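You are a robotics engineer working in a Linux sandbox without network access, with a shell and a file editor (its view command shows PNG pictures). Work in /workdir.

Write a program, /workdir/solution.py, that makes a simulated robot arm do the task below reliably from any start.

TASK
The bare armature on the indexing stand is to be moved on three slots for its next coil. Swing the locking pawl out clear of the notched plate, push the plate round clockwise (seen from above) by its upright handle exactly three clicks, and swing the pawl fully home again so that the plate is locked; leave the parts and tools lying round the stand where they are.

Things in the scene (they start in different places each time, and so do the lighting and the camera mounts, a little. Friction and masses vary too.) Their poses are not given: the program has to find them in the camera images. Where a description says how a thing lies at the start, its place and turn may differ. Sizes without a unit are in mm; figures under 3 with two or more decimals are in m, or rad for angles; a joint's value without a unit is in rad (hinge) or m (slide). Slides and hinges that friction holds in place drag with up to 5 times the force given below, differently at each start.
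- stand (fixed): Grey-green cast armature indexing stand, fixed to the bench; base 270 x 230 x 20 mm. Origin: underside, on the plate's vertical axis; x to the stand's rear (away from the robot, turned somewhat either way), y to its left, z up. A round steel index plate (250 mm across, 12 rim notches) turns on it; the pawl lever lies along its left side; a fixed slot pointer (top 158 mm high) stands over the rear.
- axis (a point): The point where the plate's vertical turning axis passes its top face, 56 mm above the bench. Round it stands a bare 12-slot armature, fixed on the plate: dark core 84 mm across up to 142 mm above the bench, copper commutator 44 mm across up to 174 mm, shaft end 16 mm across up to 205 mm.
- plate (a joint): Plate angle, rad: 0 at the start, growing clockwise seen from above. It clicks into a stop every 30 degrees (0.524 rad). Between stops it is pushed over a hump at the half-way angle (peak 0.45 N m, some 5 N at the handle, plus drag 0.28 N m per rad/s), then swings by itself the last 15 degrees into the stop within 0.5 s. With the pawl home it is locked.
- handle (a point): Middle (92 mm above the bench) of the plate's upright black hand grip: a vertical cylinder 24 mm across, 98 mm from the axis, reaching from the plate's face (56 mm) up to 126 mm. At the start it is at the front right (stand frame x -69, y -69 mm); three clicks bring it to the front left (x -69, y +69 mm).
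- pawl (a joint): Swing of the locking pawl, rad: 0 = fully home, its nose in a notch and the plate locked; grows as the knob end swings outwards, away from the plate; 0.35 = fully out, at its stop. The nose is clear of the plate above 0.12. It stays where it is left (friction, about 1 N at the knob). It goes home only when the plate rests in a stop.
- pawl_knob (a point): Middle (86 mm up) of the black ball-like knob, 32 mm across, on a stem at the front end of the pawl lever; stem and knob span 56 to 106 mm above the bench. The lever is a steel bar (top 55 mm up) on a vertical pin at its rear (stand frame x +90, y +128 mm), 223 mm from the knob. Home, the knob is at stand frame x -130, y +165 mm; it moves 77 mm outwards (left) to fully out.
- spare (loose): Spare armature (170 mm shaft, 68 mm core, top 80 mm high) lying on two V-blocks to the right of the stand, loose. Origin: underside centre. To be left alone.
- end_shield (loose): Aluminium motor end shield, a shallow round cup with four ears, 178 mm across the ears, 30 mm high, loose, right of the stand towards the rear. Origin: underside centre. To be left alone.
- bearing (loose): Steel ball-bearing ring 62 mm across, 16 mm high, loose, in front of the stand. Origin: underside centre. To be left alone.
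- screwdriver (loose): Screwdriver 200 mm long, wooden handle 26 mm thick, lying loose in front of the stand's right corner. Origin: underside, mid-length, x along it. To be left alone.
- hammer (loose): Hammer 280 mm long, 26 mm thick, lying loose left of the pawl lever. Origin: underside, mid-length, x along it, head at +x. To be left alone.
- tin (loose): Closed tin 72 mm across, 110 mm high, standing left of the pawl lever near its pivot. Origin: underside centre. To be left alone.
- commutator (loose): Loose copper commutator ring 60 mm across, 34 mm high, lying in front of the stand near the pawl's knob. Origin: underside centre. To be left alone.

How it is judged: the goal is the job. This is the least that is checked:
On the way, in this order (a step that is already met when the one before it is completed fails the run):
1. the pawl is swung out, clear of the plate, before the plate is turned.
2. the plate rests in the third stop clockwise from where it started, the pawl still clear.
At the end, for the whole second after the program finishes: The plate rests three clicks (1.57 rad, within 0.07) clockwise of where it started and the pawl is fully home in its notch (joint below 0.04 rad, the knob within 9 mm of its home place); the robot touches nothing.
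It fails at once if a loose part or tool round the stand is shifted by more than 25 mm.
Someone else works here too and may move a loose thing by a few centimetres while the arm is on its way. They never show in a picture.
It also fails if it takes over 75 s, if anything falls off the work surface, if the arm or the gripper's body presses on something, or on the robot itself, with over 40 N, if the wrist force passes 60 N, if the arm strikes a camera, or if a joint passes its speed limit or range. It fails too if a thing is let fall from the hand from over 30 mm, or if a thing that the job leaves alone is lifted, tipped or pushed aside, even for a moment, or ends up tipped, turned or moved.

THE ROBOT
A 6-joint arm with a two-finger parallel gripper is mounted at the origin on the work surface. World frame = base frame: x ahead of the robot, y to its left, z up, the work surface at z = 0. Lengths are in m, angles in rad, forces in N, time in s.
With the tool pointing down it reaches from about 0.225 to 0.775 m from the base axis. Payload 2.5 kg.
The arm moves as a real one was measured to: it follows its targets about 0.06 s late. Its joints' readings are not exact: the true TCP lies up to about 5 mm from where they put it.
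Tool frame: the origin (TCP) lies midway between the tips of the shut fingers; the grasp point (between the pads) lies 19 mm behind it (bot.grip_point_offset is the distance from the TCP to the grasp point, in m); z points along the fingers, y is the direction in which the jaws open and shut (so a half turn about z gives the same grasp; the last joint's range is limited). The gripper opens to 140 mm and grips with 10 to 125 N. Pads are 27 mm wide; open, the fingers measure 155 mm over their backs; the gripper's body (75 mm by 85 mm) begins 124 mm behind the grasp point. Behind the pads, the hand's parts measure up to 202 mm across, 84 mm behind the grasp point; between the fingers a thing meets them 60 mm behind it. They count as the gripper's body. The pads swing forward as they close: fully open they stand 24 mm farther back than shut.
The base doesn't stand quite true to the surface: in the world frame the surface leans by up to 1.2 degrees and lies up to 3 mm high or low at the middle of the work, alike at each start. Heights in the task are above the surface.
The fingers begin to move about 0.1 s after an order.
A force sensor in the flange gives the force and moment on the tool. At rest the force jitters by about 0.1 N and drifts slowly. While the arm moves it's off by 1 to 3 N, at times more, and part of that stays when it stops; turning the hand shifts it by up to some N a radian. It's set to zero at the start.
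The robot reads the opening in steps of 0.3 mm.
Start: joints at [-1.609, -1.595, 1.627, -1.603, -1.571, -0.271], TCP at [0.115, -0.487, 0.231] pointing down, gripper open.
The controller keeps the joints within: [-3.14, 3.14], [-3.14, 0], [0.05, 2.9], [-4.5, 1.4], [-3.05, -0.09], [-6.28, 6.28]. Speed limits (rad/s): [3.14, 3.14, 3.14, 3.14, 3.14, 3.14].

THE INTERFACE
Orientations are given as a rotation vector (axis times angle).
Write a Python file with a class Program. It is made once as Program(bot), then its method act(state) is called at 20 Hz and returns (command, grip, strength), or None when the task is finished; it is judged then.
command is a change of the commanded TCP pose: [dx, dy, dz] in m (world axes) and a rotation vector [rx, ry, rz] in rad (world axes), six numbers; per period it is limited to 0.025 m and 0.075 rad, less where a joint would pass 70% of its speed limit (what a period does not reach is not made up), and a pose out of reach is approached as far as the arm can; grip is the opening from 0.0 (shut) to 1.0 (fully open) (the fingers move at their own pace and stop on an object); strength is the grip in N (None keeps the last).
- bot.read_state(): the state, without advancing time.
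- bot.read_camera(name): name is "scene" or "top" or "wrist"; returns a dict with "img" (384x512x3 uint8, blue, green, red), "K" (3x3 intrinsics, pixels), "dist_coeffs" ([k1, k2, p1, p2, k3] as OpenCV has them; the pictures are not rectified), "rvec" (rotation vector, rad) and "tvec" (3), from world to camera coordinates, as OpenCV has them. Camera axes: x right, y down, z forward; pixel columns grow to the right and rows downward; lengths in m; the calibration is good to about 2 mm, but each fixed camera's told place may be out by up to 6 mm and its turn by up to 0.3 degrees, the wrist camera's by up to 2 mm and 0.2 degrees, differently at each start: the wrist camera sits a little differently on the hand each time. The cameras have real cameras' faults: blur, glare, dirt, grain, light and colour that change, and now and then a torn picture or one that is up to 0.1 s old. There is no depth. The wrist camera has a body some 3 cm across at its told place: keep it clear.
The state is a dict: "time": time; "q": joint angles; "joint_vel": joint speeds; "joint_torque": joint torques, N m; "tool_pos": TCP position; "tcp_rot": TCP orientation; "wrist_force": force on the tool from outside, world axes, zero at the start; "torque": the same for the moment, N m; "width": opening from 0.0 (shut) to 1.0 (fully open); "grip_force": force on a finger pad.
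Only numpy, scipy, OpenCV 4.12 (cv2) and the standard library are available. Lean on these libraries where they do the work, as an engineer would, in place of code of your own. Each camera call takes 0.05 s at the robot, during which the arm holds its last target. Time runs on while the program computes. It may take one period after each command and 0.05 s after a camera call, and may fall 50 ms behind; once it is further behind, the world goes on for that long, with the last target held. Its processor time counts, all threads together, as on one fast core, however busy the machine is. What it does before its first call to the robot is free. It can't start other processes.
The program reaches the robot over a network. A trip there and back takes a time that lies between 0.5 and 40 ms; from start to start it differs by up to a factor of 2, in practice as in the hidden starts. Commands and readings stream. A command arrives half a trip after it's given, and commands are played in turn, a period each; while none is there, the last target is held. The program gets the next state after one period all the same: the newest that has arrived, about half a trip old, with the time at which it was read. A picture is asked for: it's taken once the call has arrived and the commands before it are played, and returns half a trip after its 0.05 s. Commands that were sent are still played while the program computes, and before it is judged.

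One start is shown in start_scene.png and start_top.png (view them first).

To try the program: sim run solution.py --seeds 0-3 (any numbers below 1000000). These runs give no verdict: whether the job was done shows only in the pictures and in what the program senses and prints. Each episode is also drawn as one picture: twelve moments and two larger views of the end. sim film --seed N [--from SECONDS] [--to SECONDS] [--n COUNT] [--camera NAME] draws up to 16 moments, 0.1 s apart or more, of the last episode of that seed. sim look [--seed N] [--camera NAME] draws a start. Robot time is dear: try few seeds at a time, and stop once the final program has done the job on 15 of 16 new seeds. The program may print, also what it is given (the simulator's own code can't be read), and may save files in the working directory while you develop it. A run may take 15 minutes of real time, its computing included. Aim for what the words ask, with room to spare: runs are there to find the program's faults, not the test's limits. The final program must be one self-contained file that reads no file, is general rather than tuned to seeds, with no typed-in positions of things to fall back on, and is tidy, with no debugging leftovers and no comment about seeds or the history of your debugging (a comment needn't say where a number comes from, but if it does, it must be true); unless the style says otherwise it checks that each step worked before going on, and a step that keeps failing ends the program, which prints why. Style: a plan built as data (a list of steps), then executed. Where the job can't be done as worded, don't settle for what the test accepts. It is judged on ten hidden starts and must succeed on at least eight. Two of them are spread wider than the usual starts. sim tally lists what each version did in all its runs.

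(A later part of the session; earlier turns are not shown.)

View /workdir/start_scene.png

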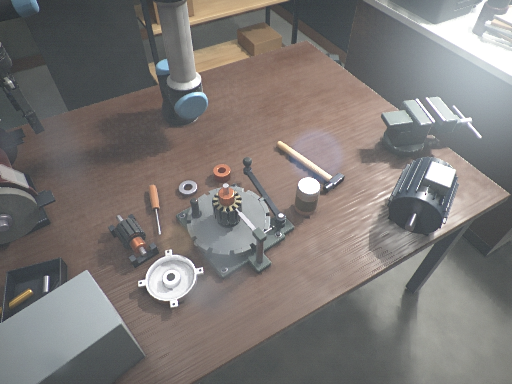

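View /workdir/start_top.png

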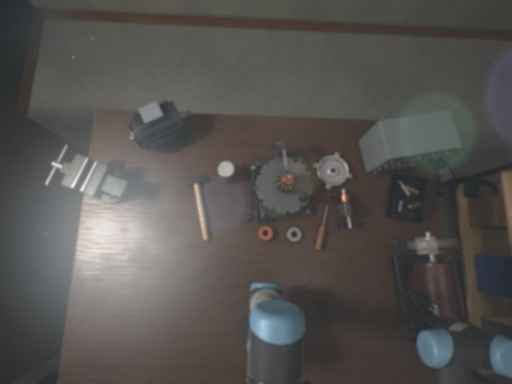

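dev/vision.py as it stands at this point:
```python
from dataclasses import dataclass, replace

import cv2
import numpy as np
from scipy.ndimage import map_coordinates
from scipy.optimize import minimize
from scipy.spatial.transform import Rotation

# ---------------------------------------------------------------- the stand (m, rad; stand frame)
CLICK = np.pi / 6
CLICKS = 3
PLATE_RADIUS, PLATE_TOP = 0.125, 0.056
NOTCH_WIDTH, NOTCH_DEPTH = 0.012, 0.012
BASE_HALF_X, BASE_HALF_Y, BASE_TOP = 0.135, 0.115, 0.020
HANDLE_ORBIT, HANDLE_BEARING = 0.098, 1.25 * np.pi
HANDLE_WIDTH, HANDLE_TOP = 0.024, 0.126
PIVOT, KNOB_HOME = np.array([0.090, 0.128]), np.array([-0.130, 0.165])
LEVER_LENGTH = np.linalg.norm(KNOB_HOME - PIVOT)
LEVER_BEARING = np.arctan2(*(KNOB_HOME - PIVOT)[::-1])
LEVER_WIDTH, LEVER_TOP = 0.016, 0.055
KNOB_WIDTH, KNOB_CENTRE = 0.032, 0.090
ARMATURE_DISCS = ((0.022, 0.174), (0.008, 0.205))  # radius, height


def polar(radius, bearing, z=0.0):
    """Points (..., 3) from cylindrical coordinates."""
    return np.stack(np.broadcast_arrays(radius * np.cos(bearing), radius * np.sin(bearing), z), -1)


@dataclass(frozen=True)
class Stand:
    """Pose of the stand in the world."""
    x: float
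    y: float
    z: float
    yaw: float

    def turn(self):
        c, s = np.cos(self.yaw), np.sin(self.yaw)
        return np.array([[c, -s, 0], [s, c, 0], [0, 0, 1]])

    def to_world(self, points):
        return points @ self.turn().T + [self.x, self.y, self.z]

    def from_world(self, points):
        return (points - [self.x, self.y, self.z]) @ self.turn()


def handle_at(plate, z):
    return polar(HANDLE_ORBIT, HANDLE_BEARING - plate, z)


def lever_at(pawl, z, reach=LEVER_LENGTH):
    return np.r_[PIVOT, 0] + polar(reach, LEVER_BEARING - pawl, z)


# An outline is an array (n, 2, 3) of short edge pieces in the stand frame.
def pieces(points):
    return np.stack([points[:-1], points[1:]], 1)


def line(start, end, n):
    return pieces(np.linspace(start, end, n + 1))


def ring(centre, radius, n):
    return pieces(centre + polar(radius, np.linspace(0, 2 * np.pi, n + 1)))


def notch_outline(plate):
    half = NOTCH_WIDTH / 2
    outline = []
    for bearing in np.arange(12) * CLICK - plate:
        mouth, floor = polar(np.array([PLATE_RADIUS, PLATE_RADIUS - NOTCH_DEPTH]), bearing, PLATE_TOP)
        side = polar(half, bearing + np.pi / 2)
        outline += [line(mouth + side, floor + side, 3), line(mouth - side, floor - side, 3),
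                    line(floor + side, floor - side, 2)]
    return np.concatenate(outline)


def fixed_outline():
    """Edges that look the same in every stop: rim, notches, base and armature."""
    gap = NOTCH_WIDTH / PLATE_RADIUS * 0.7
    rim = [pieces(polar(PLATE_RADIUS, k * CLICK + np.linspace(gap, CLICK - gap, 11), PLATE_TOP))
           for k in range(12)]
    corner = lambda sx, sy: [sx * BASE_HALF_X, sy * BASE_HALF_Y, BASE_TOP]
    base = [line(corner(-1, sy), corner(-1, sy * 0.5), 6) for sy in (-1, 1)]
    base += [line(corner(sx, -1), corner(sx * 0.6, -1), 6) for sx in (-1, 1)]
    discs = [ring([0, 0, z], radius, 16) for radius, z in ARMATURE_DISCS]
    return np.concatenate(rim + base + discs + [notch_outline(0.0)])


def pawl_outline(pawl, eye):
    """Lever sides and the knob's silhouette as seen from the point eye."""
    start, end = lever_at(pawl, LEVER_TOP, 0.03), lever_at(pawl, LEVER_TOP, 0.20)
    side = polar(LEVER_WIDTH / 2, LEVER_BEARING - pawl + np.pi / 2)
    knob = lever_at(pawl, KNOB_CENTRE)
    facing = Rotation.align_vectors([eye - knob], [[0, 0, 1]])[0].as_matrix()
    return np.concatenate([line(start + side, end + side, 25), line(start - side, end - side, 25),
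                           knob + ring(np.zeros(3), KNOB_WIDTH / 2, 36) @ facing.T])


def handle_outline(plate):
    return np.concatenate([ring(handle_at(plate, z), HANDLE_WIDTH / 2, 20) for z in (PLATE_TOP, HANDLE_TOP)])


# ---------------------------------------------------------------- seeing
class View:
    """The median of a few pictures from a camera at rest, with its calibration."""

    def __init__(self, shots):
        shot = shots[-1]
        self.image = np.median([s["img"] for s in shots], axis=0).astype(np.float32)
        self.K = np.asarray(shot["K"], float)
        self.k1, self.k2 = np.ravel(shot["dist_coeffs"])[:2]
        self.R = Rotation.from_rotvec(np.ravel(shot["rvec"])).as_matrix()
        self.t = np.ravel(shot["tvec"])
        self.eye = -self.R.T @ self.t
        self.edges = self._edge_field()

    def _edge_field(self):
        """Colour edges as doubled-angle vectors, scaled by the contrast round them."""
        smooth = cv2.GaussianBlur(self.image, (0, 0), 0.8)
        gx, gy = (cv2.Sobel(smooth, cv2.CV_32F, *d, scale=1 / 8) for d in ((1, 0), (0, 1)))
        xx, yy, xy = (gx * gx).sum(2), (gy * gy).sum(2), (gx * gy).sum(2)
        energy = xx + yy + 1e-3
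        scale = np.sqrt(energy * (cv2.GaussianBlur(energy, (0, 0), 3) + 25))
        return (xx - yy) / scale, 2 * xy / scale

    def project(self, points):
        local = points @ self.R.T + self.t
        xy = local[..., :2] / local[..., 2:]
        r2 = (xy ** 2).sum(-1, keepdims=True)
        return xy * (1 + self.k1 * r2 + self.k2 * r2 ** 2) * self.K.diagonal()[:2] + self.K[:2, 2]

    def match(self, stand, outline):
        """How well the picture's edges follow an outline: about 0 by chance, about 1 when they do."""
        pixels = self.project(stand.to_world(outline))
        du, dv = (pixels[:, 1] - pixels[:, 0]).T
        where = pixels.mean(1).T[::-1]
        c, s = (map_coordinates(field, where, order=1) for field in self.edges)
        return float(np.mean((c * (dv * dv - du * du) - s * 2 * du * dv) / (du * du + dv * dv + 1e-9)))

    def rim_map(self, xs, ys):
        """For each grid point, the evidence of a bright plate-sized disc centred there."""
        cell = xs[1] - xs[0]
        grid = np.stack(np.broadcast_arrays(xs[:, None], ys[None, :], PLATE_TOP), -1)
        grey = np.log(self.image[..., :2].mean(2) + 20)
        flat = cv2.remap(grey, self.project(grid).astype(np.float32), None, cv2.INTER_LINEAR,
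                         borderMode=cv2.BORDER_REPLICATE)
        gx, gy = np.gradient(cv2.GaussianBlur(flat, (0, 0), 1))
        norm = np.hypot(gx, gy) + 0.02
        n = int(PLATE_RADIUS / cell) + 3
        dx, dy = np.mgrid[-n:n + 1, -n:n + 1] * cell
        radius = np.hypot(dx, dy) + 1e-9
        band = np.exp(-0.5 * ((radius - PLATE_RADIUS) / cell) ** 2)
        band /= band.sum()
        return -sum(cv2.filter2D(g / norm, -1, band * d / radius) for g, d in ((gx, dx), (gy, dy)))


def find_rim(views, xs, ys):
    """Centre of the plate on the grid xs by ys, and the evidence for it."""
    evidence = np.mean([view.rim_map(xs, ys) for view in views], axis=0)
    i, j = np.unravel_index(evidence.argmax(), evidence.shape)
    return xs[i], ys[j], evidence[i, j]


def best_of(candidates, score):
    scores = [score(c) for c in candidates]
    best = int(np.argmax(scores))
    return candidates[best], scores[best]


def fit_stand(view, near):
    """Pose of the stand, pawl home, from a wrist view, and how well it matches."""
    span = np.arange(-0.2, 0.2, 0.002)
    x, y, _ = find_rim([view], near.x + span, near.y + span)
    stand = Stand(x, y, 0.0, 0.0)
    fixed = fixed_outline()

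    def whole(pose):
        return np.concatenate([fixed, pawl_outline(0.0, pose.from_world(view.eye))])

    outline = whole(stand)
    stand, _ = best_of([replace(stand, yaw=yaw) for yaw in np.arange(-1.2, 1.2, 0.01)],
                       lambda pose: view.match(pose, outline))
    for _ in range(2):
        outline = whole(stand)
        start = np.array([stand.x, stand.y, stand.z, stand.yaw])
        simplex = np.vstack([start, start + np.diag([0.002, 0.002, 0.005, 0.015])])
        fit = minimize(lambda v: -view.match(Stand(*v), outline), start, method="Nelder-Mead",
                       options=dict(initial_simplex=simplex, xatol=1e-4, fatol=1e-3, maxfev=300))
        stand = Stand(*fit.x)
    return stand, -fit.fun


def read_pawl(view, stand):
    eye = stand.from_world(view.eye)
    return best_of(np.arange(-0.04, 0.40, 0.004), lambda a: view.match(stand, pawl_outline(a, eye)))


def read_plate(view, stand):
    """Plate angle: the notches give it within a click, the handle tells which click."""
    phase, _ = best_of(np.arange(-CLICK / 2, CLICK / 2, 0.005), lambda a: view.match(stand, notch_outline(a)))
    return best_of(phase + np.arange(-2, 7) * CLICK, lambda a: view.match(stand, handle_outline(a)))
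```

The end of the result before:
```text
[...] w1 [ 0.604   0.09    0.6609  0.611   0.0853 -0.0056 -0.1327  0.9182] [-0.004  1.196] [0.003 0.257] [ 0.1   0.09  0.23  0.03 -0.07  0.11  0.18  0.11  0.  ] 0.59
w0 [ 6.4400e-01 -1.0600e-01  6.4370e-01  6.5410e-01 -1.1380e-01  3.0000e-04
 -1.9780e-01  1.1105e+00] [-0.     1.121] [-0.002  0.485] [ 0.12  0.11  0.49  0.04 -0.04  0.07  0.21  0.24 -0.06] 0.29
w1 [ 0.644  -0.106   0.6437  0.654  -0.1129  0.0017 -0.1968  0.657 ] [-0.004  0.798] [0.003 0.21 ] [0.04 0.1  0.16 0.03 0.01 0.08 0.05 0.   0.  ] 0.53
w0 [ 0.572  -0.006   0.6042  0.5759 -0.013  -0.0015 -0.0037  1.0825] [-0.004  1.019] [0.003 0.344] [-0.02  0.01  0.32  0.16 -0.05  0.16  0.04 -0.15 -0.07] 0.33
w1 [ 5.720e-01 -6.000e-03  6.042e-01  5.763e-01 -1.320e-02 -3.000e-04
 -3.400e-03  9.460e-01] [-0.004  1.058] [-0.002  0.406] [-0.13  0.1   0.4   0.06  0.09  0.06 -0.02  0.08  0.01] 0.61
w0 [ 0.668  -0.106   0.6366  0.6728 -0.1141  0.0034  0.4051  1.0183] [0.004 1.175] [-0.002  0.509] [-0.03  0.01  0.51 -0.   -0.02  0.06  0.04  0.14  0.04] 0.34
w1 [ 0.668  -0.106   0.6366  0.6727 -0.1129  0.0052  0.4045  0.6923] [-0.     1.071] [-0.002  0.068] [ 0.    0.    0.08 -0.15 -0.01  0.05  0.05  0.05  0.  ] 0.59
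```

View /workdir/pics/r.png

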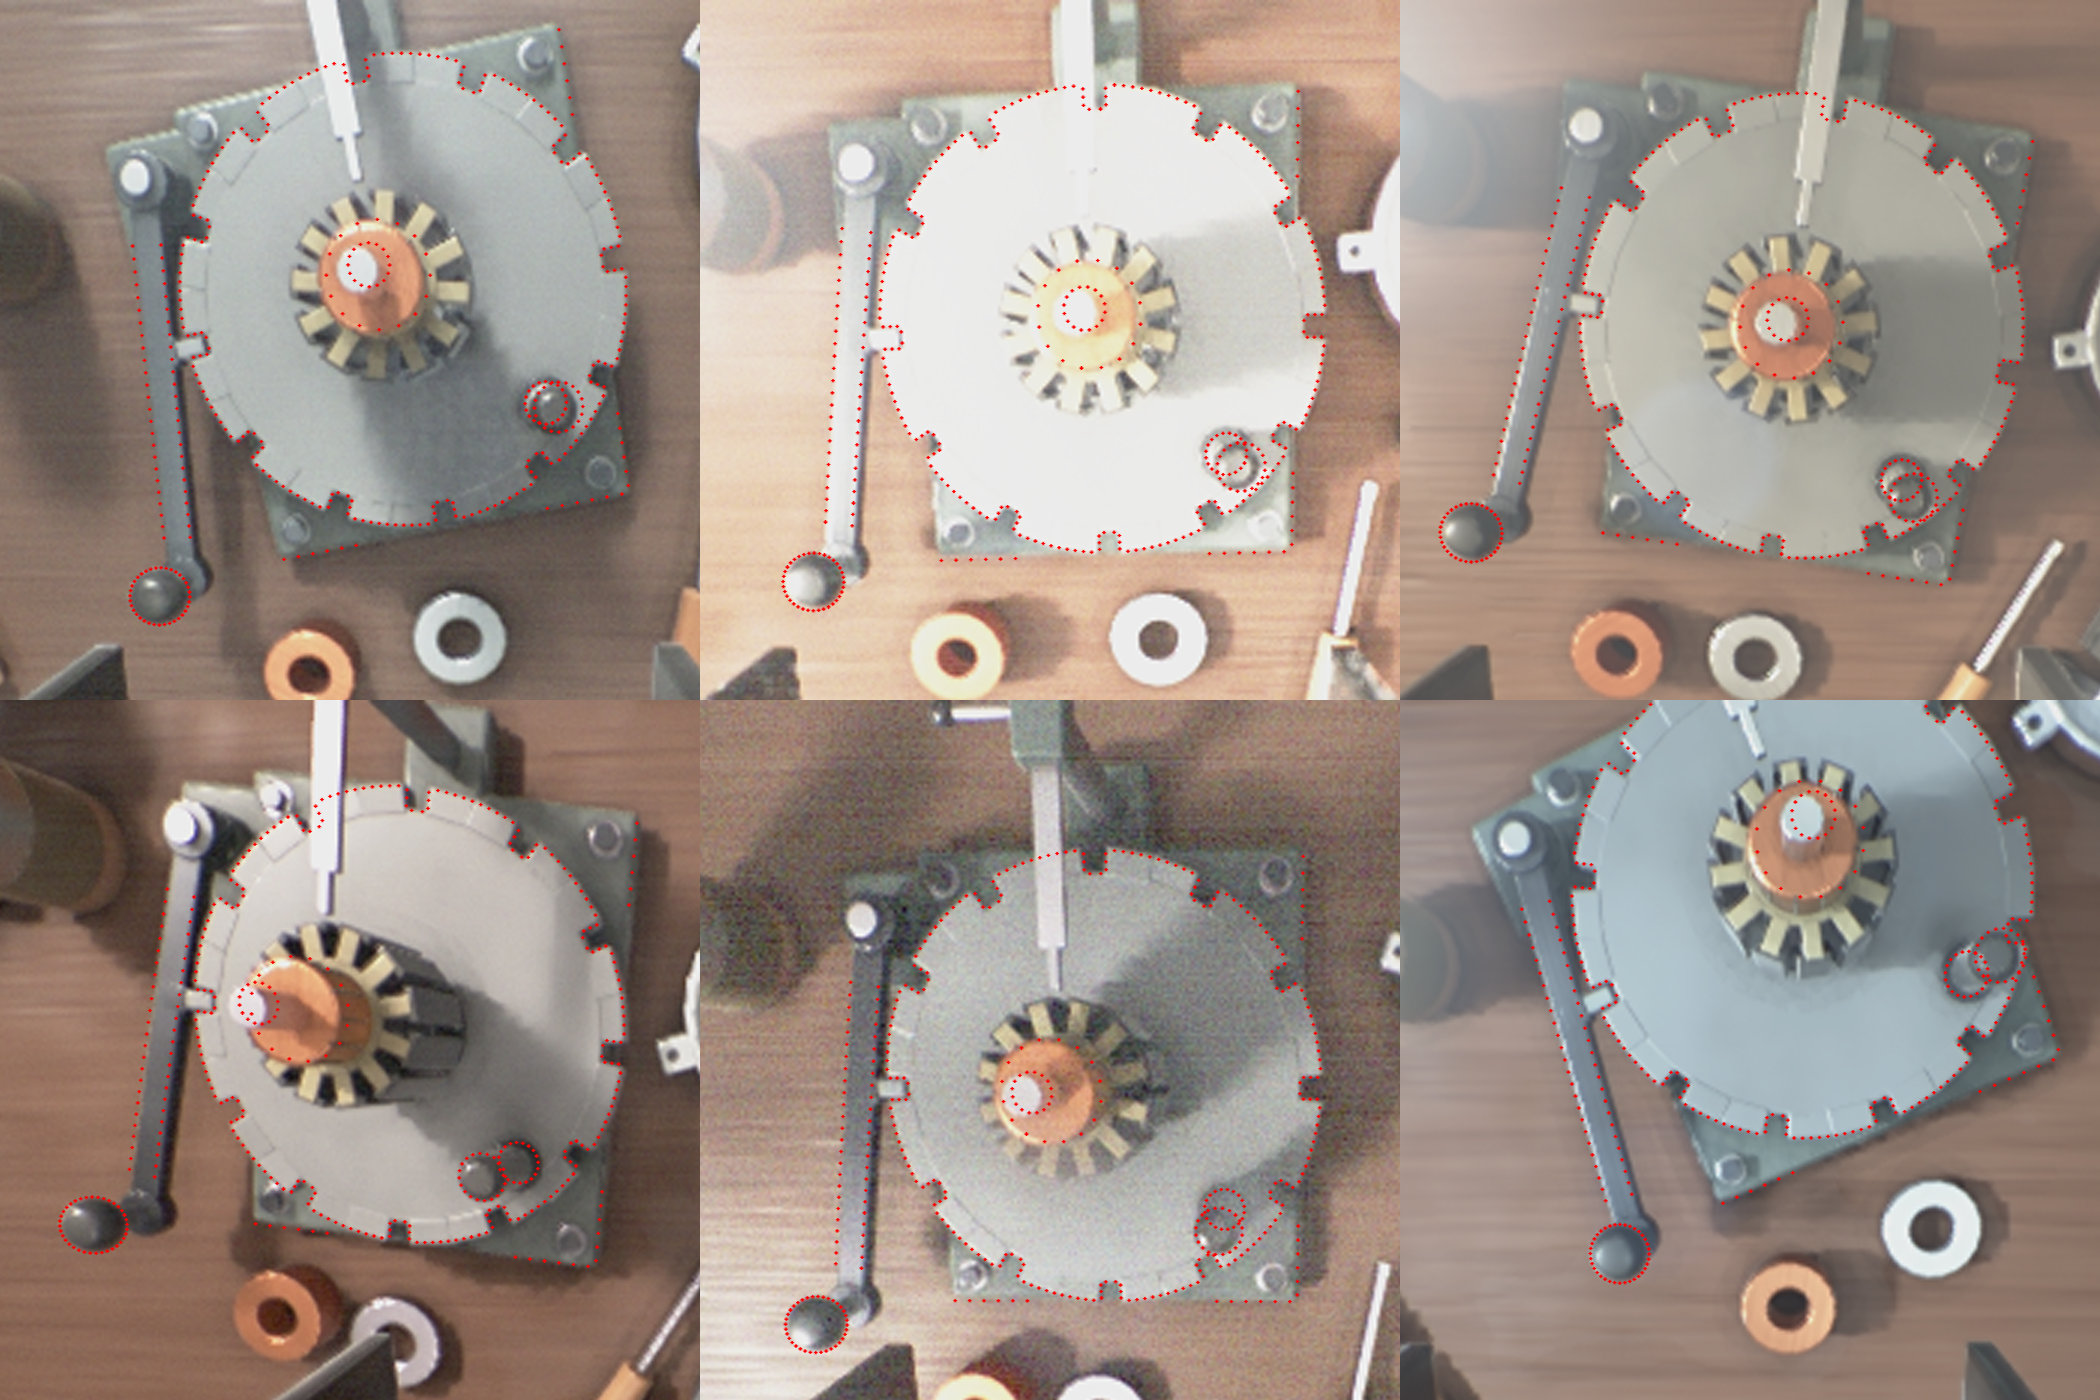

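```bash
cd /workdir; cat > dev/t2.py <<'E'
import sys;sys.path.insert(0,'dev')
from vision import *
import pickle,glob,itertools
D=[pickle.load(open(f,'rb')) for f in sorted(glob.glob('data/p1_*'))]
V=[];crops=[]
for d in D:
    x,y,e=find_rim([View([d['top']]),View([d['scene']])],np.arange(.2,.95,.004),np.arange(-.55,.55,.004))
    for k in ('w0','w1'):
        v=View([d[k]]);s,m=fit_stand(v,Stand(x,y,0,0));V.append((v,s))
        c=v.project(s.to_world(handle_at(0,.09)))
        crops.append(cv2.resize(cv2.getRectSubPix(d[k]['img'],(50,50),tuple(map(float,c))),None,fx=5,fy=5,interpolation=cv2.INTER_CUBIC))
cv2.imwrite('pics/r.png',np.vstack([np.hstack(crops[0::2]),np.hstack(crops[1::2])]))
def ho(a,eye,rc,zc,zt,rt):
    foot,top=handle_at(a,zc),handle_at(a,zt)
    d=top-eye;b=np.arctan2(d[1],d[0]);side=polar(.012,b+np.pi/2)
    h=np.linspace(-np.pi/2,np.pi/2,13)
    return np.concatenate([pieces(top+polar(rt,b+h)),pieces(foot-polar(rc,b+h)),line(foot+side,top+side,6),line(foot-side,top-side,6)])
res=[]
for p in itertools.product((.012,.014,.016),(.056,.062),(.11,.118,.126),(.012,.0135)):
    mg=[];tr=[]
    for v,s in V:
        sc=[v.match(s,ho(a*CLICK,s.from_world(v.eye),*p)) for a in range(-2,7)];t=sc.pop(2);mg.append(t-max(sc));tr.append(t)
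    res.append((np.mean(mg).round(2),np.min(mg).round(2),np.min(tr).round(2),p))
for r in sorted(res)[::-1][:10]:print(r)
E
python3 dev/t2.py
```

View /workdir/pics/r.png

```text
(np.float64(0.64), np.float64(0.23), np.float64(0.5), (0.016, 0.062, 0.118, 0.012))
(np.float64(0.62), np.float64(0.22), np.float64(0.49), (0.016, 0.056, 0.118, 0.012))
(np.float64(0.6), np.float64(0.3), np.float64(0.51), (0.016, 0.062, 0.11, 0.012))
(np.float64(0.6), np.float64(0.28), np.float64(0.5), (0.016, 0.062, 0.11, 0.0135))
(np.float64(0.59), np.float64(0.28), np.float64(0.47), (0.016, 0.056, 0.11, 0.012))
(np.float64(0.58), np.float64(0.27), np.float64(0.49), (0.016, 0.056, 0.11, 0.0135))
(np.float64(0.55), np.float64(0.14), np.float64(0.41), (0.016, 0.062, 0.118, 0.0135))
(np.float64(0.55), np.float64(0.13), np.float64(0.41), (0.016, 0.062, 0.126, 0.012))
(np.float64(0.54), np.float64(0.13), np.float64(0.4), (0.016, 0.056, 0.118, 0.0135))
(np.float64(0.54), np.float64(0.12), np.float64(0.4), (0.016, 0.056, 0.126, 0.012))
```

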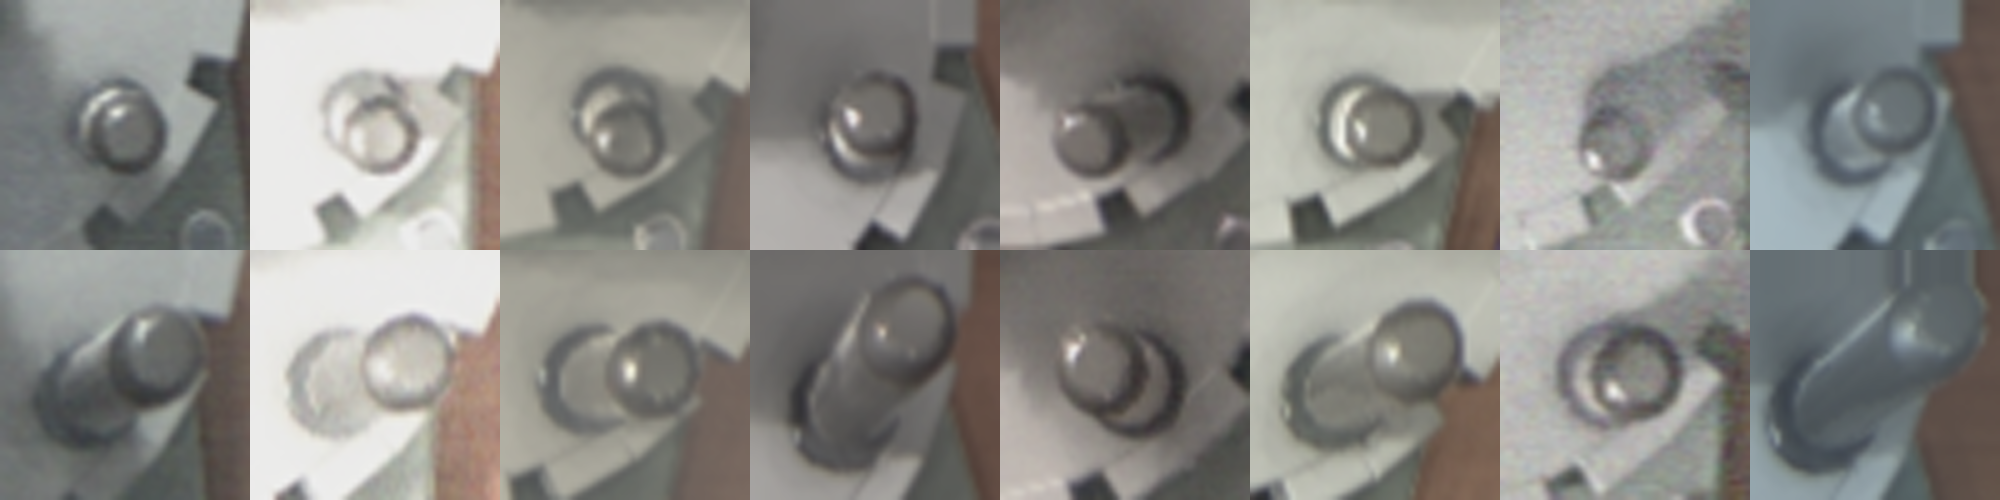

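```bash
cd /workdir; python3 - <<'E'
v=open('dev/vision.py').read()
head='''"""Index the armature stand three clicks: pawl out, plate round, pawl home.

The fixed cameras find the plate roughly; the wrist camera then fits an edge model of the stand.
Knob and handle are pushed with the jaws set as a loose fork round them, so small errors of
position cause no force and the plate can settle in its stop by itself. After each push the
wrist camera reads both joints. The job is the list PLAN, which Program executes.
"""
'''
v=v.replace("from dataclasses import dataclass, replace\n","from dataclasses import dataclass, replace\nfrom typing import Callable\n")
v=v.replace("HANDLE_WIDTH, HANDLE_TOP = 0.024, 0.126\n","HANDLE_WIDTH, HANDLE_SHOULDER = 0.024, 0.115\nCOLLAR_RADIUS, COLLAR_TOP = 0.016, 0.062\n")
v=v.replace("ARMATURE_DISCS = ((0.022, 0.174), (0.008, 0.205))  # radius, height\n",'''
# ---------------------------------------------------------------- how the job is done (m, rad, N, s)
PERIOD = 0.05
JAW_SPAN, JAW_STRENGTH = 0.140, 40.0
ENTRY_GAP, FORK_GAP = 0.022, 0.006  # between a pad and the part, going down and pushing
TRAVEL_HEIGHT, HOVER_HEIGHT = 0.33, 0.24
KNOB_PUSH_HEIGHT, HANDLE_PUSH_HEIGHT = 0.074, 0.082
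LOOKOUT = np.array([-0.13, 0.08, 0.29])  # TCP in the stand frame, all of the stand in view
TRAVEL_SPEED, DESCENT_SPEED, PUSH_SPEED, CREEP_SPEED, TURN_RATE = 0.25, 0.07, 0.035, 0.005, 0.8
DESCENT_FORCE, PUSH_FORCE, SEAT_FORCE = 15.0, 32.0, 8.0
PAWL_OUT, PAWL_CLEAR, PAWL_NEAR, PAWL_SEATED, PAWL_OVERRUN = 0.27, 0.19, 0.05, 0.02, -0.04
PLATE_GOAL, PLATE_TOLERANCE = CLICKS * CLICK, 0.04
MIN_RIM, MIN_STAND, MIN_PAWL, MIN_HANDLE = 0.30, 0.60, 0.45, 0.25  # least match that is believed
TRIES, TIME_LIMIT = 3, 70.0
''')
v=v.replace("rim, notches, base and armature.","rim, notches and base.")
v=v.replace("    discs = [ring([0, 0, z], radius, 16) for radius, z in ARMATURE_DISCS]\n","").replace("rim + base + discs +","rim + base +")
v=v.replace('''def ring(centre, radius, n):
    return pieces(centre + polar(radius, np.linspace(0, 2 * np.pi, n + 1)))
''','''def arc(radius, start, end, n):
    return pieces(polar(radius, np.linspace(start, end, n + 1)))
''')
v=v.replace('''    rim = [pieces(polar(PLATE_RADIUS, k * CLICK + np.linspace(gap, CLICK - gap, 11), PLATE_TOP))
           for k in range(12)]
    corner = lambda sx, sy: [sx * BASE_HALF_X, sy * BASE_HALF_Y, BASE_TOP]
    base = [line(corner(-1, sy), corner(-1, sy * 0.5), 6) for sy in (-1, 1)]
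    base += [line(corner(sx, -1), corner(sx * 0.6, -1), 6) for sx in (-1, 1)]
''','''    rim = [arc(PLATE_RADIUS, k * CLICK + gap, (k + 1) * CLICK - gap, 10) + [0, 0, PLATE_TOP] for k in range(12)]
    corner = np.array([BASE_HALF_X, BASE_HALF_Y, BASE_TOP])
    base = [line(corner * [-1, s, 1], corner * [-1, 0.5 * s, 1], 6) for s in (-1, 1)]
    base += [line(corner * [s, -1, 1], corner * [0.6 * s, -1, 1], 6) for s in (-1, 1)]
''')
v=v.replace("ring(np.zeros(3), KNOB_WIDTH / 2, 36)","arc(KNOB_WIDTH / 2, 0, 2 * np.pi, 36)")
v=v.replace('''def handle_outline(plate):
    return np.concatenate([ring(handle_at(plate, z), HANDLE_WIDTH / 2, 20) for z in (PLATE_TOP, HANDLE_TOP)])
''','''def handle_outline(plate, eye):
    """Silhouette of the handle's collar, sides and domed top as seen from the point eye."""
    foot, top = handle_at(plate, COLLAR_TOP), handle_at(plate, HANDLE_SHOULDER)
    across = np.arctan2(top[1] - eye[1], top[0] - eye[0]) + np.pi / 2
    side = polar(HANDLE_WIDTH / 2, across)
    return np.concatenate([top + arc(HANDLE_WIDTH / 2, across - np.pi, across, 12),
                           foot + arc(COLLAR_RADIUS, across, across + np.pi, 12),
                           line(foot + side, top + side, 6), line(foot - side, top - side, 6)])
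''')
v=v.replace('''    return best_of(phase + np.arange(-2, 7) * CLICK, lambda a: view.match(stand, handle_outline(a)))''','''    eye = stand.from_world(view.eye)
    return best_of(phase + np.arange(-1, CLICKS + 2) * CLICK, lambda a: view.match(stand, handle_outline(a, eye)))''')
tail='''

# ---------------------------------------------------------------- moving
class Fault(Exception):
    """A step did not go as planned."""


class Arm:
    """Motions with the tool pointing down. Each is a generator of one command per period."""

    def __init__(self, state):
        self.state = state
        self.opening = 1.0
        self.adopt_pose()

    def adopt_pose(self):
        """Take the measured pose as the commanded one; only right at rest and untouched."""
        self.position = np.array(self.state["tool_pos"], float)
        x_axis = Rotation.from_rotvec(self.state["tcp_rot"]).apply([1, 0, 0])
        self.yaw = np.arctan2(x_axis[1], x_axis[0])

    def force(self):
        return np.array(self.state["wrist_force"], float)

    def command(self, position, yaw):
        change = np.r_[position - self.position, 0, 0, yaw - self.yaw]
        self.position, self.yaw = position, yaw
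        return change, self.opening, JAW_STRENGTH

    def wait(self, seconds):
        for _ in range(round(seconds / PERIOD)):
            yield self.command(self.position, self.yaw)

    def set_jaws(self, width):
        self.opening = width / JAW_SPAN

    def await_jaws(self):
        for _ in range(round(2.0 / PERIOD)):
            if abs(self.state["width"] - self.opening) * JAW_SPAN < 0.002:
                return
            yield from self.wait(PERIOD)
        raise Fault("the jaws did not reach their opening")

    def follow(self, path, seconds, force_limit=np.inf):
        """Run smoothly along path(u) -> (position, yaw), u from 0 to 1."""
        zero = self.force()
        n = int(np.ceil(max(seconds, 0.3) / PERIOD))
        for u in 0.5 - 0.5 * np.cos(np.pi * np.arange(1, n + 1) / n):
            load = np.linalg.norm(self.force() - zero)
            if load > force_limit:
                raise Fault(f"the hand met {load:.0f} N of resistance")
            yield self.command(*path(u))

    def move(self, position, yaw, speed=TRAVEL_SPEED, force_limit=np.inf):
        start, start_yaw = self.position, self.yaw
        seconds = max(np.linalg.norm(position - start) / speed, abs(yaw - start_yaw) / TURN_RATE)
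        yield from self.follow(lambda u: (start + u * (position - start), start_yaw + u * (yaw - start_yaw)),
                               seconds, force_limit)

    def rise(self, height):
        if self.position[2] < height - 0.005:
            yield from self.move(np.r_[self.position[:2], height], self.yaw)

    def creep(self, goal, stop_force):
        """Move slowly towards goal until something pushes back with stop_force."""
        zero, start = self.force(), self.position
        distance = np.linalg.norm(goal - start)
        heading = (goal - start) / distance
        for travelled in np.arange(0, distance, CREEP_SPEED * PERIOD):
            if (zero - self.force()) @ heading > stop_force:
                return
            yield self.command(start + heading * travelled, self.yaw)


# ---------------------------------------------------------------- actions and checks
class Job:
    """What is known of the stand, and the actions and checks that plan steps are made of."""

    def __init__(self, bot, arm):
        self.bot, self.arm = bot, arm
        self.stand = None
        self.rim_match = self.stand_match = 0.0
        self.stand_shift = np.inf
        self.pawl = self.plate = None

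    def view(self, camera):
        return View([self.bot.read_camera(camera) for _ in range(3)])

    def spot_plate(self):
        yield from self.arm.wait(PERIOD)
        x, y, self.rim_match = find_rim([self.view("top"), self.view("scene")],
                                        np.arange(0.2, 0.95, 0.004), np.arange(-0.55, 0.55, 0.004))
        self.stand = Stand(x, y, 0.0, 0.0)

    def fly_to_stand(self):
        yield from self.arm.rise(TRAVEL_HEIGHT)
        yield from self.arm.move(np.r_[self.stand.to_world(LOOKOUT)[:2], TRAVEL_HEIGHT], self.stand.yaw)

    def go_to_lookout(self):
        yield from self.arm.rise(self.stand.z + HOVER_HEIGHT)
        self.arm.set_jaws(JAW_SPAN)
        yield from self.arm.move(self.stand.to_world(LOOKOUT), self.stand.yaw)
        yield from self.arm.await_jaws()
        yield from self.arm.wait(0.4)

    def measure_stand(self):
        stand, self.stand_match = fit_stand(self.view("wrist"), self.stand)
        if self.stand_match >= MIN_STAND:
            knob = lever_at(0.0, KNOB_CENTRE)
            self.stand_shift = np.linalg.norm(stand.to_world(knob) - self.stand.to_world(knob))
            self.stand = stand
        yield from self.arm.wait(PERIOD)

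    def read_joints(self):
        self.pawl = self.plate = None
        for _ in range(TRIES):
            view = self.view("wrist")
            (pawl, pawl_match), (plate, handle_match) = read_pawl(view, self.stand), read_plate(view, self.stand)
            if pawl_match >= MIN_PAWL and handle_match >= MIN_HANDLE:
                self.pawl, self.plate = pawl, plate
                return
            yield from self.arm.wait(0.2)
        raise Fault(f"pawl or handle not seen (matches {pawl_match:.2f} and {handle_match:.2f})")

    def knob_pose(self, pawl):
        """The knob is round, so the hand keeps one yaw, square to the lever at half swing."""
        yaw = self.stand.yaw + LEVER_BEARING - np.pi - PAWL_OUT / 2
        return self.stand.to_world(lever_at(pawl, KNOB_PUSH_HEIGHT)), yaw

    def handle_pose(self, plate):
        """The jaws lie along the handle's orbit, which keeps the hand's thin side to the armature."""
        yaw = self.stand.yaw + HANDLE_BEARING - np.pi - plate
        return self.stand.to_world(handle_at(plate, HANDLE_PUSH_HEIGHT)), yaw

    def fork(self, pose, width):
        """Lower the jaws round an upright part and narrow them to a loose fit."""
        position, yaw = pose
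        self.arm.set_jaws(width + 2 * ENTRY_GAP)
        yield from self.arm.move(np.r_[position[:2], self.stand.z + HOVER_HEIGHT], yaw)
        yield from self.arm.move(position + [0, 0, 0.065], yaw)
        yield from self.arm.await_jaws()
        yield from self.arm.wait(0.15)
        yield from self.arm.move(position, yaw, DESCENT_SPEED, DESCENT_FORCE)
        self.arm.set_jaws(width + 2 * FORK_GAP)
        yield from self.arm.await_jaws()

    def sweep(self, pose_at, start, end, radius):
        yield from self.arm.follow(lambda u: pose_at(start + u * (end - start)),
                                   abs(end - start) * radius / PUSH_SPEED, PUSH_FORCE)

    def fork_knob(self):
        yield from self.fork(self.knob_pose(self.pawl), KNOB_WIDTH)

    def fork_handle(self):
        if self.pawl < PAWL_CLEAR:
            raise Fault("the pawl is not clear of the plate")
        yield from self.fork(self.handle_pose(self.plate), HANDLE_WIDTH)

    def swing_pawl(self, goal):
        lead = np.sign(goal - self.pawl) * FORK_GAP / LEVER_LENGTH
        yield from self.sweep(self.knob_pose, self.pawl, goal + lead, LEVER_LENGTH)

    def seat_pawl(self):
        yield from self.arm.wait(0.25)
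        yield from self.arm.creep(self.knob_pose(PAWL_OVERRUN - FORK_GAP / LEVER_LENGTH)[0], SEAT_FORCE)

    def turn_plate(self, goal):
        yield from self.sweep(self.handle_pose, self.plate, goal, HANDLE_ORBIT)
        yield from self.arm.wait(0.3)

    def let_go(self):
        self.arm.set_jaws(min(JAW_SPAN, self.arm.opening * JAW_SPAN + 2 * (ENTRY_GAP - FORK_GAP)))
        yield from self.arm.await_jaws()

    def recover(self):
        """Get clear after a fault and see how things stand."""
        yield from self.let_go()
        yield from self.go_to_lookout()
        yield from self.read_joints()

    def plate_spotted(self):
        return self.rim_match >= MIN_RIM

    def stand_seen(self):
        return self.stand_match >= MIN_STAND

    def stand_confirmed(self):
        return self.stand_seen() and self.stand_shift < 0.005 and abs(self.plate) < PLATE_TOLERANCE

    def pawl_clear(self):
        return self.pawl >= PAWL_CLEAR

    def plate_indexed(self):
        return abs(self.plate - PLATE_GOAL) < PLATE_TOLERANCE and self.pawl_clear()

    def plate_locked(self):
        return abs(self.plate - PLATE_GOAL) < PLATE_TOLERANCE and self.pawl < PAWL_SEATED

    def summary(self):
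        if self.pawl is None:
            return f"rim match {self.rim_match:.2f}, stand match {self.stand_match:.2f}"
        return f"pawl {self.pawl:.3f} rad, plate {self.plate:.3f} rad"


# ---------------------------------------------------------------- the plan
@dataclass(frozen=True)
class Step:
    name: str
    actions: list  # of (Job method, *arguments)
    check: Callable[[Job], bool]


LOOK_AGAIN = [(Job.go_to_lookout,), (Job.read_joints,)]
PLAN = [
    Step("spot the plate", [(Job.spot_plate,)], Job.plate_spotted),
    Step("measure the stand", [(Job.fly_to_stand,), (Job.go_to_lookout,), (Job.measure_stand,)], Job.stand_seen),
    Step("confirm the stand's pose", [(Job.go_to_lookout,), (Job.measure_stand,), (Job.read_joints,)],
         Job.stand_confirmed),
    Step("swing the pawl out", [(Job.fork_knob,), (Job.swing_pawl, PAWL_OUT), (Job.let_go,), *LOOK_AGAIN],
         Job.pawl_clear),
    Step("turn the plate", [(Job.fork_handle,), (Job.turn_plate, PLATE_GOAL), (Job.let_go,), *LOOK_AGAIN],
         Job.plate_indexed),
    Step("swing the pawl home",
         [(Job.fork_knob,), (Job.swing_pawl, PAWL_NEAR), (Job.seat_pawl,), (Job.let_go,), *LOOK_AGAIN],
         Job.plate_locked),
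]


def attempt(step, job):
    """Do a step once; True if its check holds afterwards."""
    try:
        for action, *arguments in step.actions:
            yield from action(job, *arguments)
    except Fault as fault:
        print(f"{step.name}: {fault}")
        yield from job.recover()
    return step.check(job)


def execute(plan, job):
    for step in plan:
        for _ in range(TRIES):
            done = yield from attempt(step, job)
            print(f"{job.arm.state['time']:5.1f} s  {step.name}: {'ok' if done else 'failed'} ({job.summary()})")
            if done:
                break
        else:
            raise Fault(f"'{step.name}' failed {TRIES} times")
    print("Done: the plate is three clicks on and locked.")


class Program:
    def __init__(self, bot):
        self.arm = Arm(bot.read_state())
        self.commands = execute(PLAN, Job(bot, self.arm))

    def act(self, state):
        self.arm.state = state
        try:
            if state["time"] > TIME_LIMIT:
                raise Fault("out of time")
            return next(self.commands, None)
        except Fault as fault:
            print(f"Stopped: {fault}.")
            return None
'''
s=head+v+tail
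s=s.replace('''        self.adopt_pose()

    def adopt_pose(self):
        """Take the measured pose as the commanded one; only right at rest and untouched."""
        self.position = np.array(self.state["tool_pos"], float)
        x_axis = Rotation.from_rotvec(self.state["tcp_rot"])''','''        self.position = np.array(state["tool_pos"], float)
        x_axis = Rotation.from_rotvec(state["tcp_rot"])''')
open('solution.py','w').write(s)
E
cat > dev/logger.txt <<'E'

import pickle,time as _t
_P=Program
_view=Job.view
_LOG={'st':[],'shots':[]}
def _v(self,cam):
    sh=[self.bot.read_camera(cam) for _ in range(3)]
    _LOG['shots'].append((cam,sh,self.stand));return View(sh)
Job.view=_v
class Program(_P):
    def act(self,state):
        r=_P.act(self,state)
        _LOG['st'].append(np.r_[state['time'],state['tool_pos'],self.arm.position,self.arm.yaw,state['wrist_force'],state['width'],state['grip_force']])
        if r is None:
            _LOG['shots']=[(c,s,None if t is None else (t.x,t.y,t.z,t.yaw)) for c,s,t in _LOG['shots']]
            pickle.dump(_LOG,open('data/run_%d.pkl'%(_t.time()*1000),'wb'))
        return r
E
cat solution.py dev/logger.txt > dev/logged.py; sim run dev/logged.py --seeds 0-1
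```

```text
seed 0: ran (32.37 s, 0.47 s of it while the program computed)
  peaks (forces smoothed over 0.04 s; joint_speed as a share of its limit): {'wrist_N': 13.28, 'joint_speed': 0.58}
  printed:
      0.0 s  spot the plate: ok (rim match 0.60, stand match 0.00)
      4.4 s  measure the stand: ok (rim match 0.60, stand match 1.17)
      5.4 s  confirm the stand's pose: ok (pawl -0.000 rad, plate -0.002 rad)
     11.9 s  swing the pawl out: ok (pawl 0.244 rad, plate -0.002 rad)
     22.1 s  turn the plate: ok (pawl 0.244 rad, plate 1.569 rad)
     30.7 s  swing the pawl home: ok (pawl -0.000 rad, plate 1.569 rad)
    Done: the plate is three clicks on and locked.
seed 1: ran (32.58 s, 0.5 s of it while the program computed)
  peaks (forces smoothed over 0.04 s; joint_speed as a share of its limit): {'wrist_N': 10.84, 'joint_speed': 0.56}
  printed:
      0.0 s  spot the plate: ok (rim match 0.52, stand match 0.00)
      4.5 s  measure the stand: ok (rim match 0.52, stand match 1.23)
      5.6 s  confirm the stand's pose: ok (pawl -0.000 rad, plate -0.002 rad)
     12.1 s  swing the pawl out: ok (pawl 0.248 rad, plate -0.002 rad)
     22.4 s  turn the plate: ok (pawl 0.248 rad, plate 1.574 rad)
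     30.9 s  swing the pawl home: ok (pawl -0.000 rad, plate 1.574 rad)
    Done: the plate is three clicks on and locked.
seed 0 drawn, picture: /workdir/pics/film_12_0.png
seed 1 drawn, picture: /workdir/pics/film_12_1.png
2 run
```

View /workdir/pics/film_12_0.png

```bash
cd /workdir; cat > dev/an.py <<'E'
import pickle,glob,numpy as np,sys
np.set_printoptions(precision=4,suppress=True,linewidth=200)
f=sorted(glob.glob('data/run_*'))[int(sys.argv[1])]
L=pickle.load(open(f,'rb'));S=np.array(L['st']);st=L['shots'][-1][2];print(st)
c,s=np.cos(st[3]),np.sin(st[3]);R=np.array([[c,-s,0],[s,c,0],[0,0,1]])
for r in S[::3]:
    if r[3]<0.11: print('%.2f'%r[0],((r[1:4]-st[:3])@R*1000).round(1),(r[8:11]@R).round(1),'w %.1f g %.1f'%(r[11]*140,r[12]))
E
python3 dev/an.py 0
```

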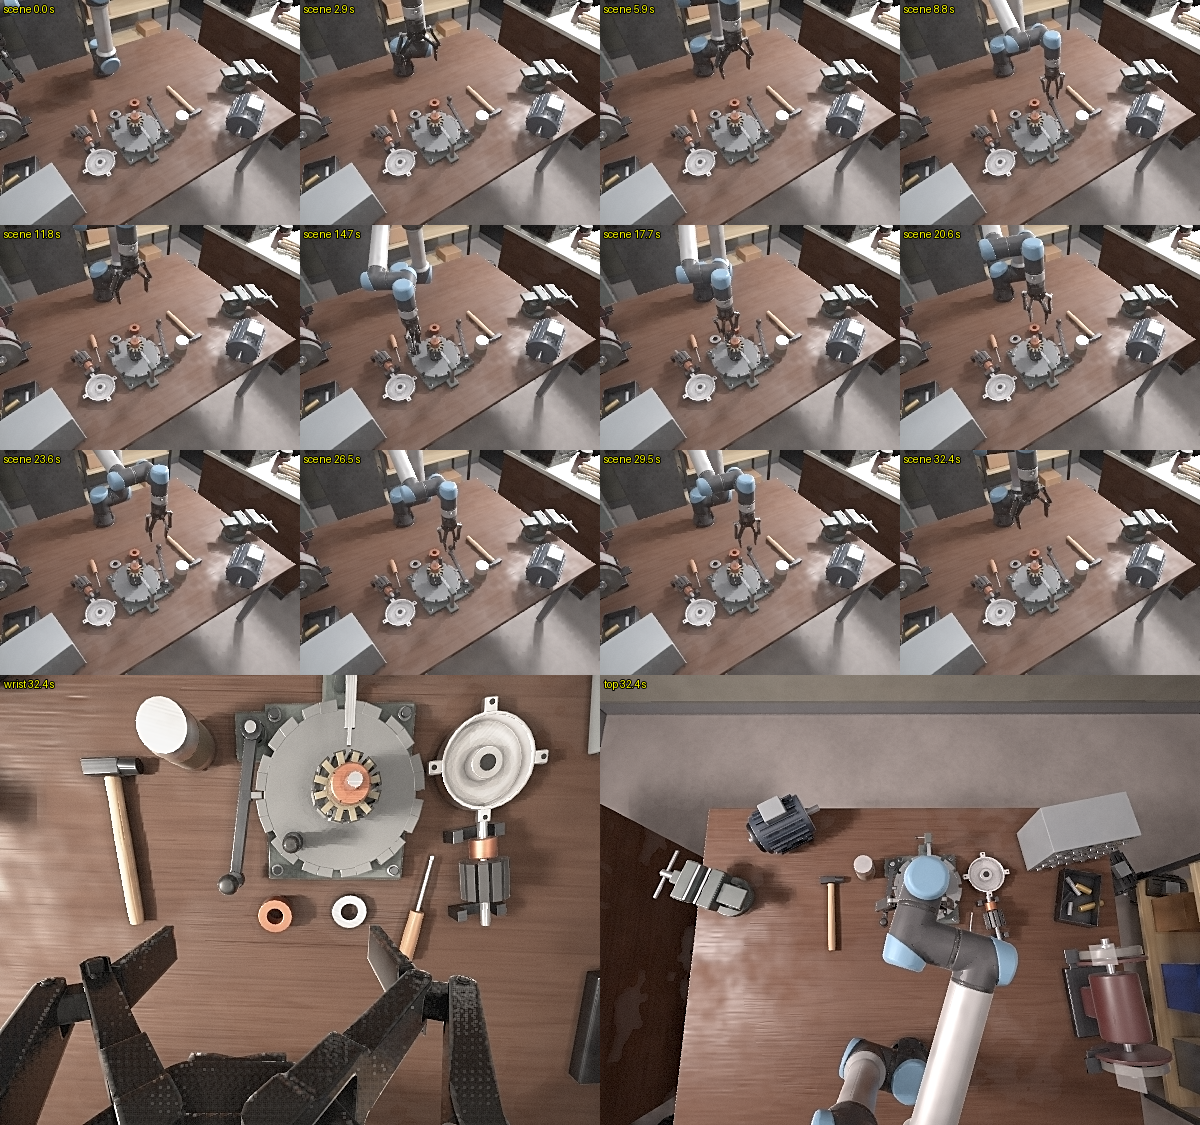

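```text
(np.float64(0.6070250832013322), np.float64(-0.08057051873874099), np.float64(0.0036291935532723465), np.float64(0.024251808508107774))
7.33 [-130.   165.   101.9] [-6.3 -2.  -0.4] w 75.9 g 0.0
7.47 [-130.1  165.    87.1] [-6.5 -1.5 -0.5] w 75.9 g 0.0
7.62 [-130.1  165.    77.1] [-6.8 -1.5 -1.7] w 75.9 g 0.0
7.78 [-130.1  165.    73.9] [-6.4 -1.2 -0.7] w 75.9 g 0.0
7.92 [-130.  165.   74.] [-6.3 -1.4 -0.4] w 47.4 g 0.0
8.07 [-130.   165.1   74. ] [-6.  -1.2 -0.4] w 44.1 g 0.0
8.22 [-129.8  166.3   74. ] [-7.1 -2.   0.4] w 44.1 g 0.0
8.38 [-129.2  169.4   74. ] [-7.4 -3.1 -0.5] w 44.1 g 0.0
8.53 [-128.2  174.3   74. ] [-8.  -5.8 -0.3] w 44.1 g 2.3
8.68 [-127.2  180.1   73.9] [-12.1  -6.    1.2] w 44.1 g 2.3
8.82 [-125.6  187.4   73.7] [-13.2  -4.6  -0.9] w 44.1 g 2.3
8.97 [-123.4  195.2   73.6] [-12.8  -6.7   0.2] w 44.1 g 2.2
9.12 [-120.8  202.9   73.6] [-12.4  -4.8  -0.1] w 44.1 g 2.1
9.28 [-118.   210.2   73.6] [-12.3  -4.4   0.3] w 44.1 g 2.0
9.43 [-115.4  216.6   73.6] [-12.7  -4.7  -0.6] w 44.1 g 1.9
9.57 [-113.   221.7   73.6] [-12.   -4.7  -0.9] w 44.1 g 1.9
9.72 [-111.3  225.3   73.6] [-12.2  -5.1  -1.4] w 44.1 g 1.8
9.88 [-110.4  227.2   73.6] [-11.4  -4.7  -0.4] w 44.1 g 1.8
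10.03 [-110.   227.6   73.7] [-7.8 -1.9 -0.8] w 47.9 g 0.0
10.18 [-109.5  227.7   74. ] [-6.8 -1.8  0.4] w 75.9 g 0.0
10.32 [-110.   227.7   78.4] [-6.5 -1.8 -1.9] w 75.9 g 0.0
14.53 [-69.2 -69.4  95.1] [-8.  -8.8  0.1] w 68.0 g 0.0
14.68 [-69.3 -69.4  85.1] [-8.4 -8.2 -1.1] w 68.0 g 0.0
14.83 [-69.3 -69.4  81.9] [-8.4 -9.1 -0.4] w 68.0 g 0.0
14.98 [-69.2 -69.4  82. ] [-8.1 -9.  -0.3] w 39.5 g 0.0
15.13 [-69.2 -69.4  82. ] [-8.1 -9.  -0.1] w 35.9 g 0.0
15.28 [-69.6 -69.   82. ] [-7.7 -9.2 -0.2] w 35.9 g 0.0
15.43 [-70.5 -68.   82. ] [-8.  -9.4 -0.8] w 35.9 g 0.0
15.58 [-72.1 -66.4  82. ] [-7.5 -9.8 -0.6] w 35.9 g 0.0
15.73 [-74.1 -64.1  82. ] [-6.7 -8.5 -0. ] w 35.9 g 0.0
15.88 [-76.5 -61.3  82. ] [-6.6 -8.9 -1.7] w 35.9 g 0.8
16.03 [-79.2 -57.8  82. ] [ -4.5 -11.3  -3.9] w 35.9 g 1.9
16.18 [-82.2 -53.6  81.9] [ -4.5 -12.9  -5.7] w 35.9 g 2.7
16.33 [-85.3 -48.7  81.8] [ -6.1 -12.2  -5.4] w 35.9 g 2.7
16.48 [-88.5 -42.9  81.8] [ -7.8 -10.2  -4. ] w 35.9 g 1.6
16.63 [-91.1 -36.1  82. ] [-8.8 -5.6 -0.8] w 35.9 g 0.0
16.78 [-93.6 -29.1  82. ] [-8.8 -6.1 -0.8] w 35.9 g 0.0
16.93 [-95.5 -21.7  82. ] [-7.8 -6.6 -1.1] w 35.9 g 0.0
17.08 [-96.9 -14.3  82.1] [-8.  -7.2 -0.3] w 35.9 g 0.9
17.23 [-97.8  -6.5  82. ] [ -6.6 -11.   -4.5] w 35.9 g 2.8
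17.38 [-98.2   1.6  81.8] [ -7.8 -10.5  -6. ] w 35.9 g 2.8
17.53 [-97.8  10.1  81.8] [-9.1 -4.2 -3.8] w 35.9 g 0.9
17.68 [-96.3  18.3  82. ] [-8.8 -1.7 -0.3] w 35.9 g 0.0
17.83 [-94.5  25.9  82. ] [-7.  -1.6 -0.3] w 35.9 g 0.0
17.98 [-92.2  33.1  82. ] [-8.  -1.3  0.2] w 35.9 g 0.0
18.13 [-89.8  39.2  82. ] [-8.5 -5.4 -2. ] w 35.9 g 2.1
18.28 [-87.1  45.   81.9] [-7.5 -6.9 -2.1] w 35.9 g 3.0
18.43 [-84.2  50.5  81.8] [-10.   -5.   -0.5] w 35.9 g 2.5
18.58 [-81.1  55.5  81.7] [-8.1 -1.4 -1.3] w 35.9 g 1.1
18.73 [-77.8  59.6  82. ] [-5.7 -0.2 -0.5] w 35.9 g 0.0
18.88 [-75.  63.  82.] [ 8.7  7.8 -3. ] w 35.9 g 6.3
19.03 [-72.9  65.5  82. ] [-4.5  0.   0. ] w 35.9 g 0.2
19.18 [-71.2  67.3  82. ] [-5.7 -0.  -0.1] w 35.9 g 0.0
19.33 [-70.   68.6  82. ] [-5.5 -0.5 -1.4] w 35.9 g 0.0
19.48 [-69.4  69.2  82. ] [-4.6 -0.  -0.9] w 35.9 g 0.0
19.63 [-69.3  69.3  82. ] [-3.7  0.4 -0.3] w 35.9 g 0.0
19.78 [-69.3  69.3  82. ] [-3.5  0.4 -0.1] w 35.9 g 0.0
19.93 [-69.3  69.3  82. ] [-4.   0.5 -0.6] w 40.0 g 0.0
20.08 [-69.3  69.3  82. ] [-4.2  0.3 -0.1] w 68.0 g 0.0
20.23 [-69.8  69.4  86.8] [-5.2 -0.7 -3.5] w 68.0 g 0.0
24.32 [-114.6  217.1   96.6] [-7.8 -2.4  0.7] w 75.9 g 0.0
24.47 [-114.6  217.1   83.1] [-8.1 -2.2 -0.2] w 75.9 g 0.0
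24.62 [-114.6  217.    75.3] [-6.4 -1.2 -0.2] w 75.9 g 0.0
24.77 [-114.6  217.    73.9] [-8.  -1.6 -0.1] w 72.1 g 0.0
24.92 [-114.5  217.1   74. ] [-8.  -1.4  0.1] w 44.1 g 0.0
25.07 [-114.7  216.7   74. ] [-7.4 -1.2 -0. ] w 44.1 g 0.0
25.22 [-115.5  214.9   74. ] [-5.5  1.8 -1. ] w 44.1 g 1.9
25.37 [-117.5  210.7   74. ] [-7.6  2.8  1. ] w 44.1 g 2.1
25.52 [-120.   204.8   74. ] [-10.1   3.5   1.6] w 44.1 g 2.3
25.67 [-122.6  197.6   73.9] [-10.5   3.8   1.2] w 44.1 g 2.2
25.82 [-124.9  190.    73.9] [-10.6   3.2   0.8] w 44.1 g 2.1
25.97 [-126.8  182.7   73.8] [-9.8  2.7  1.8] w 44.1 g 2.0
26.12 [-128.2  176.8   73.8] [-9.4  2.2  0.8] w 44.1 g 1.9
26.27 [-129.1  172.6   73.8] [-10.2   2.7  -0.2] w 44.1 g 1.9
26.42 [-129.4  170.8   73.8] [-10.3   2.2   0.2] w 44.1 g 1.8
26.57 [-129.5  170.7   73.8] [-10.5   2.3   0.4] w 44.1 g 1.8
26.72 [-129.5  170.7   73.8] [-10.2   2.3   0.2] w 44.1 g 1.8
26.87 [-129.5  170.2   73.8] [-10.7   2.    0.2] w 44.1 g 1.9
27.02 [-129.7  169.4   73.8] [-9.8  2.3  0.7] w 44.1 g 1.8
27.17 [-129.8  168.7   73.8] [-9.3  2.6  0. ] w 44.1 g 1.8
27.32 [-129.9  167.9   73.8] [-9.1  3.1 -0.5] w 44.1 g 1.8
27.47 [-130.   167.2   73.8] [-9.5  3.1  0.6] w 44.1 g 1.8
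27.62 [-130.1  166.4   73.8] [-9.8  3.6  0.5] w 44.1 g 1.8
27.77 [-130.2  165.7   73.8] [-9.8  3.1  0.3] w 44.1 g 1.8
27.92 [-130.3  164.9   73.8] [-10.1   3.    0.4] w 44.1 g 1.8
28.07 [-130.4  164.2   73.8] [-10.    2.8   0.4] w 44.1 g 1.8
28.22 [-130.5  163.5   73.8] [-10.6   3.3   0.2] w 44.1 g 1.8
28.37 [-130.6  162.7   73.8] [-10.    2.9   0.6] w 44.1 g 1.8
28.52 [-130.7  162.    73.8] [-9.5  2.3  0.3] w 44.1 g 1.8
28.67 [-130.8  161.3   73.8] [-8.6  4.5  0. ] w 44.1 g 2.4
28.82 [-130.9  161.    73.8] [-8.4  8.2 -0.2] w 44.1 g 4.2
28.97 [-131.   160.8   73.8] [-7.6 11.8  0.3] w 44.1 g 6.1
29.12 [-130.8  159.2   74. ] [-6.5 -2.4  0.4] w 60.3 g 0.0
29.27 [-130.7  159.    74. ] [-6.8 -2.3 -0.3] w 75.9 g 0.0
29.42 [-131.3  159.    85.8] [-7.1 -2.7 -0.4] w 75.9 g 0.0
```

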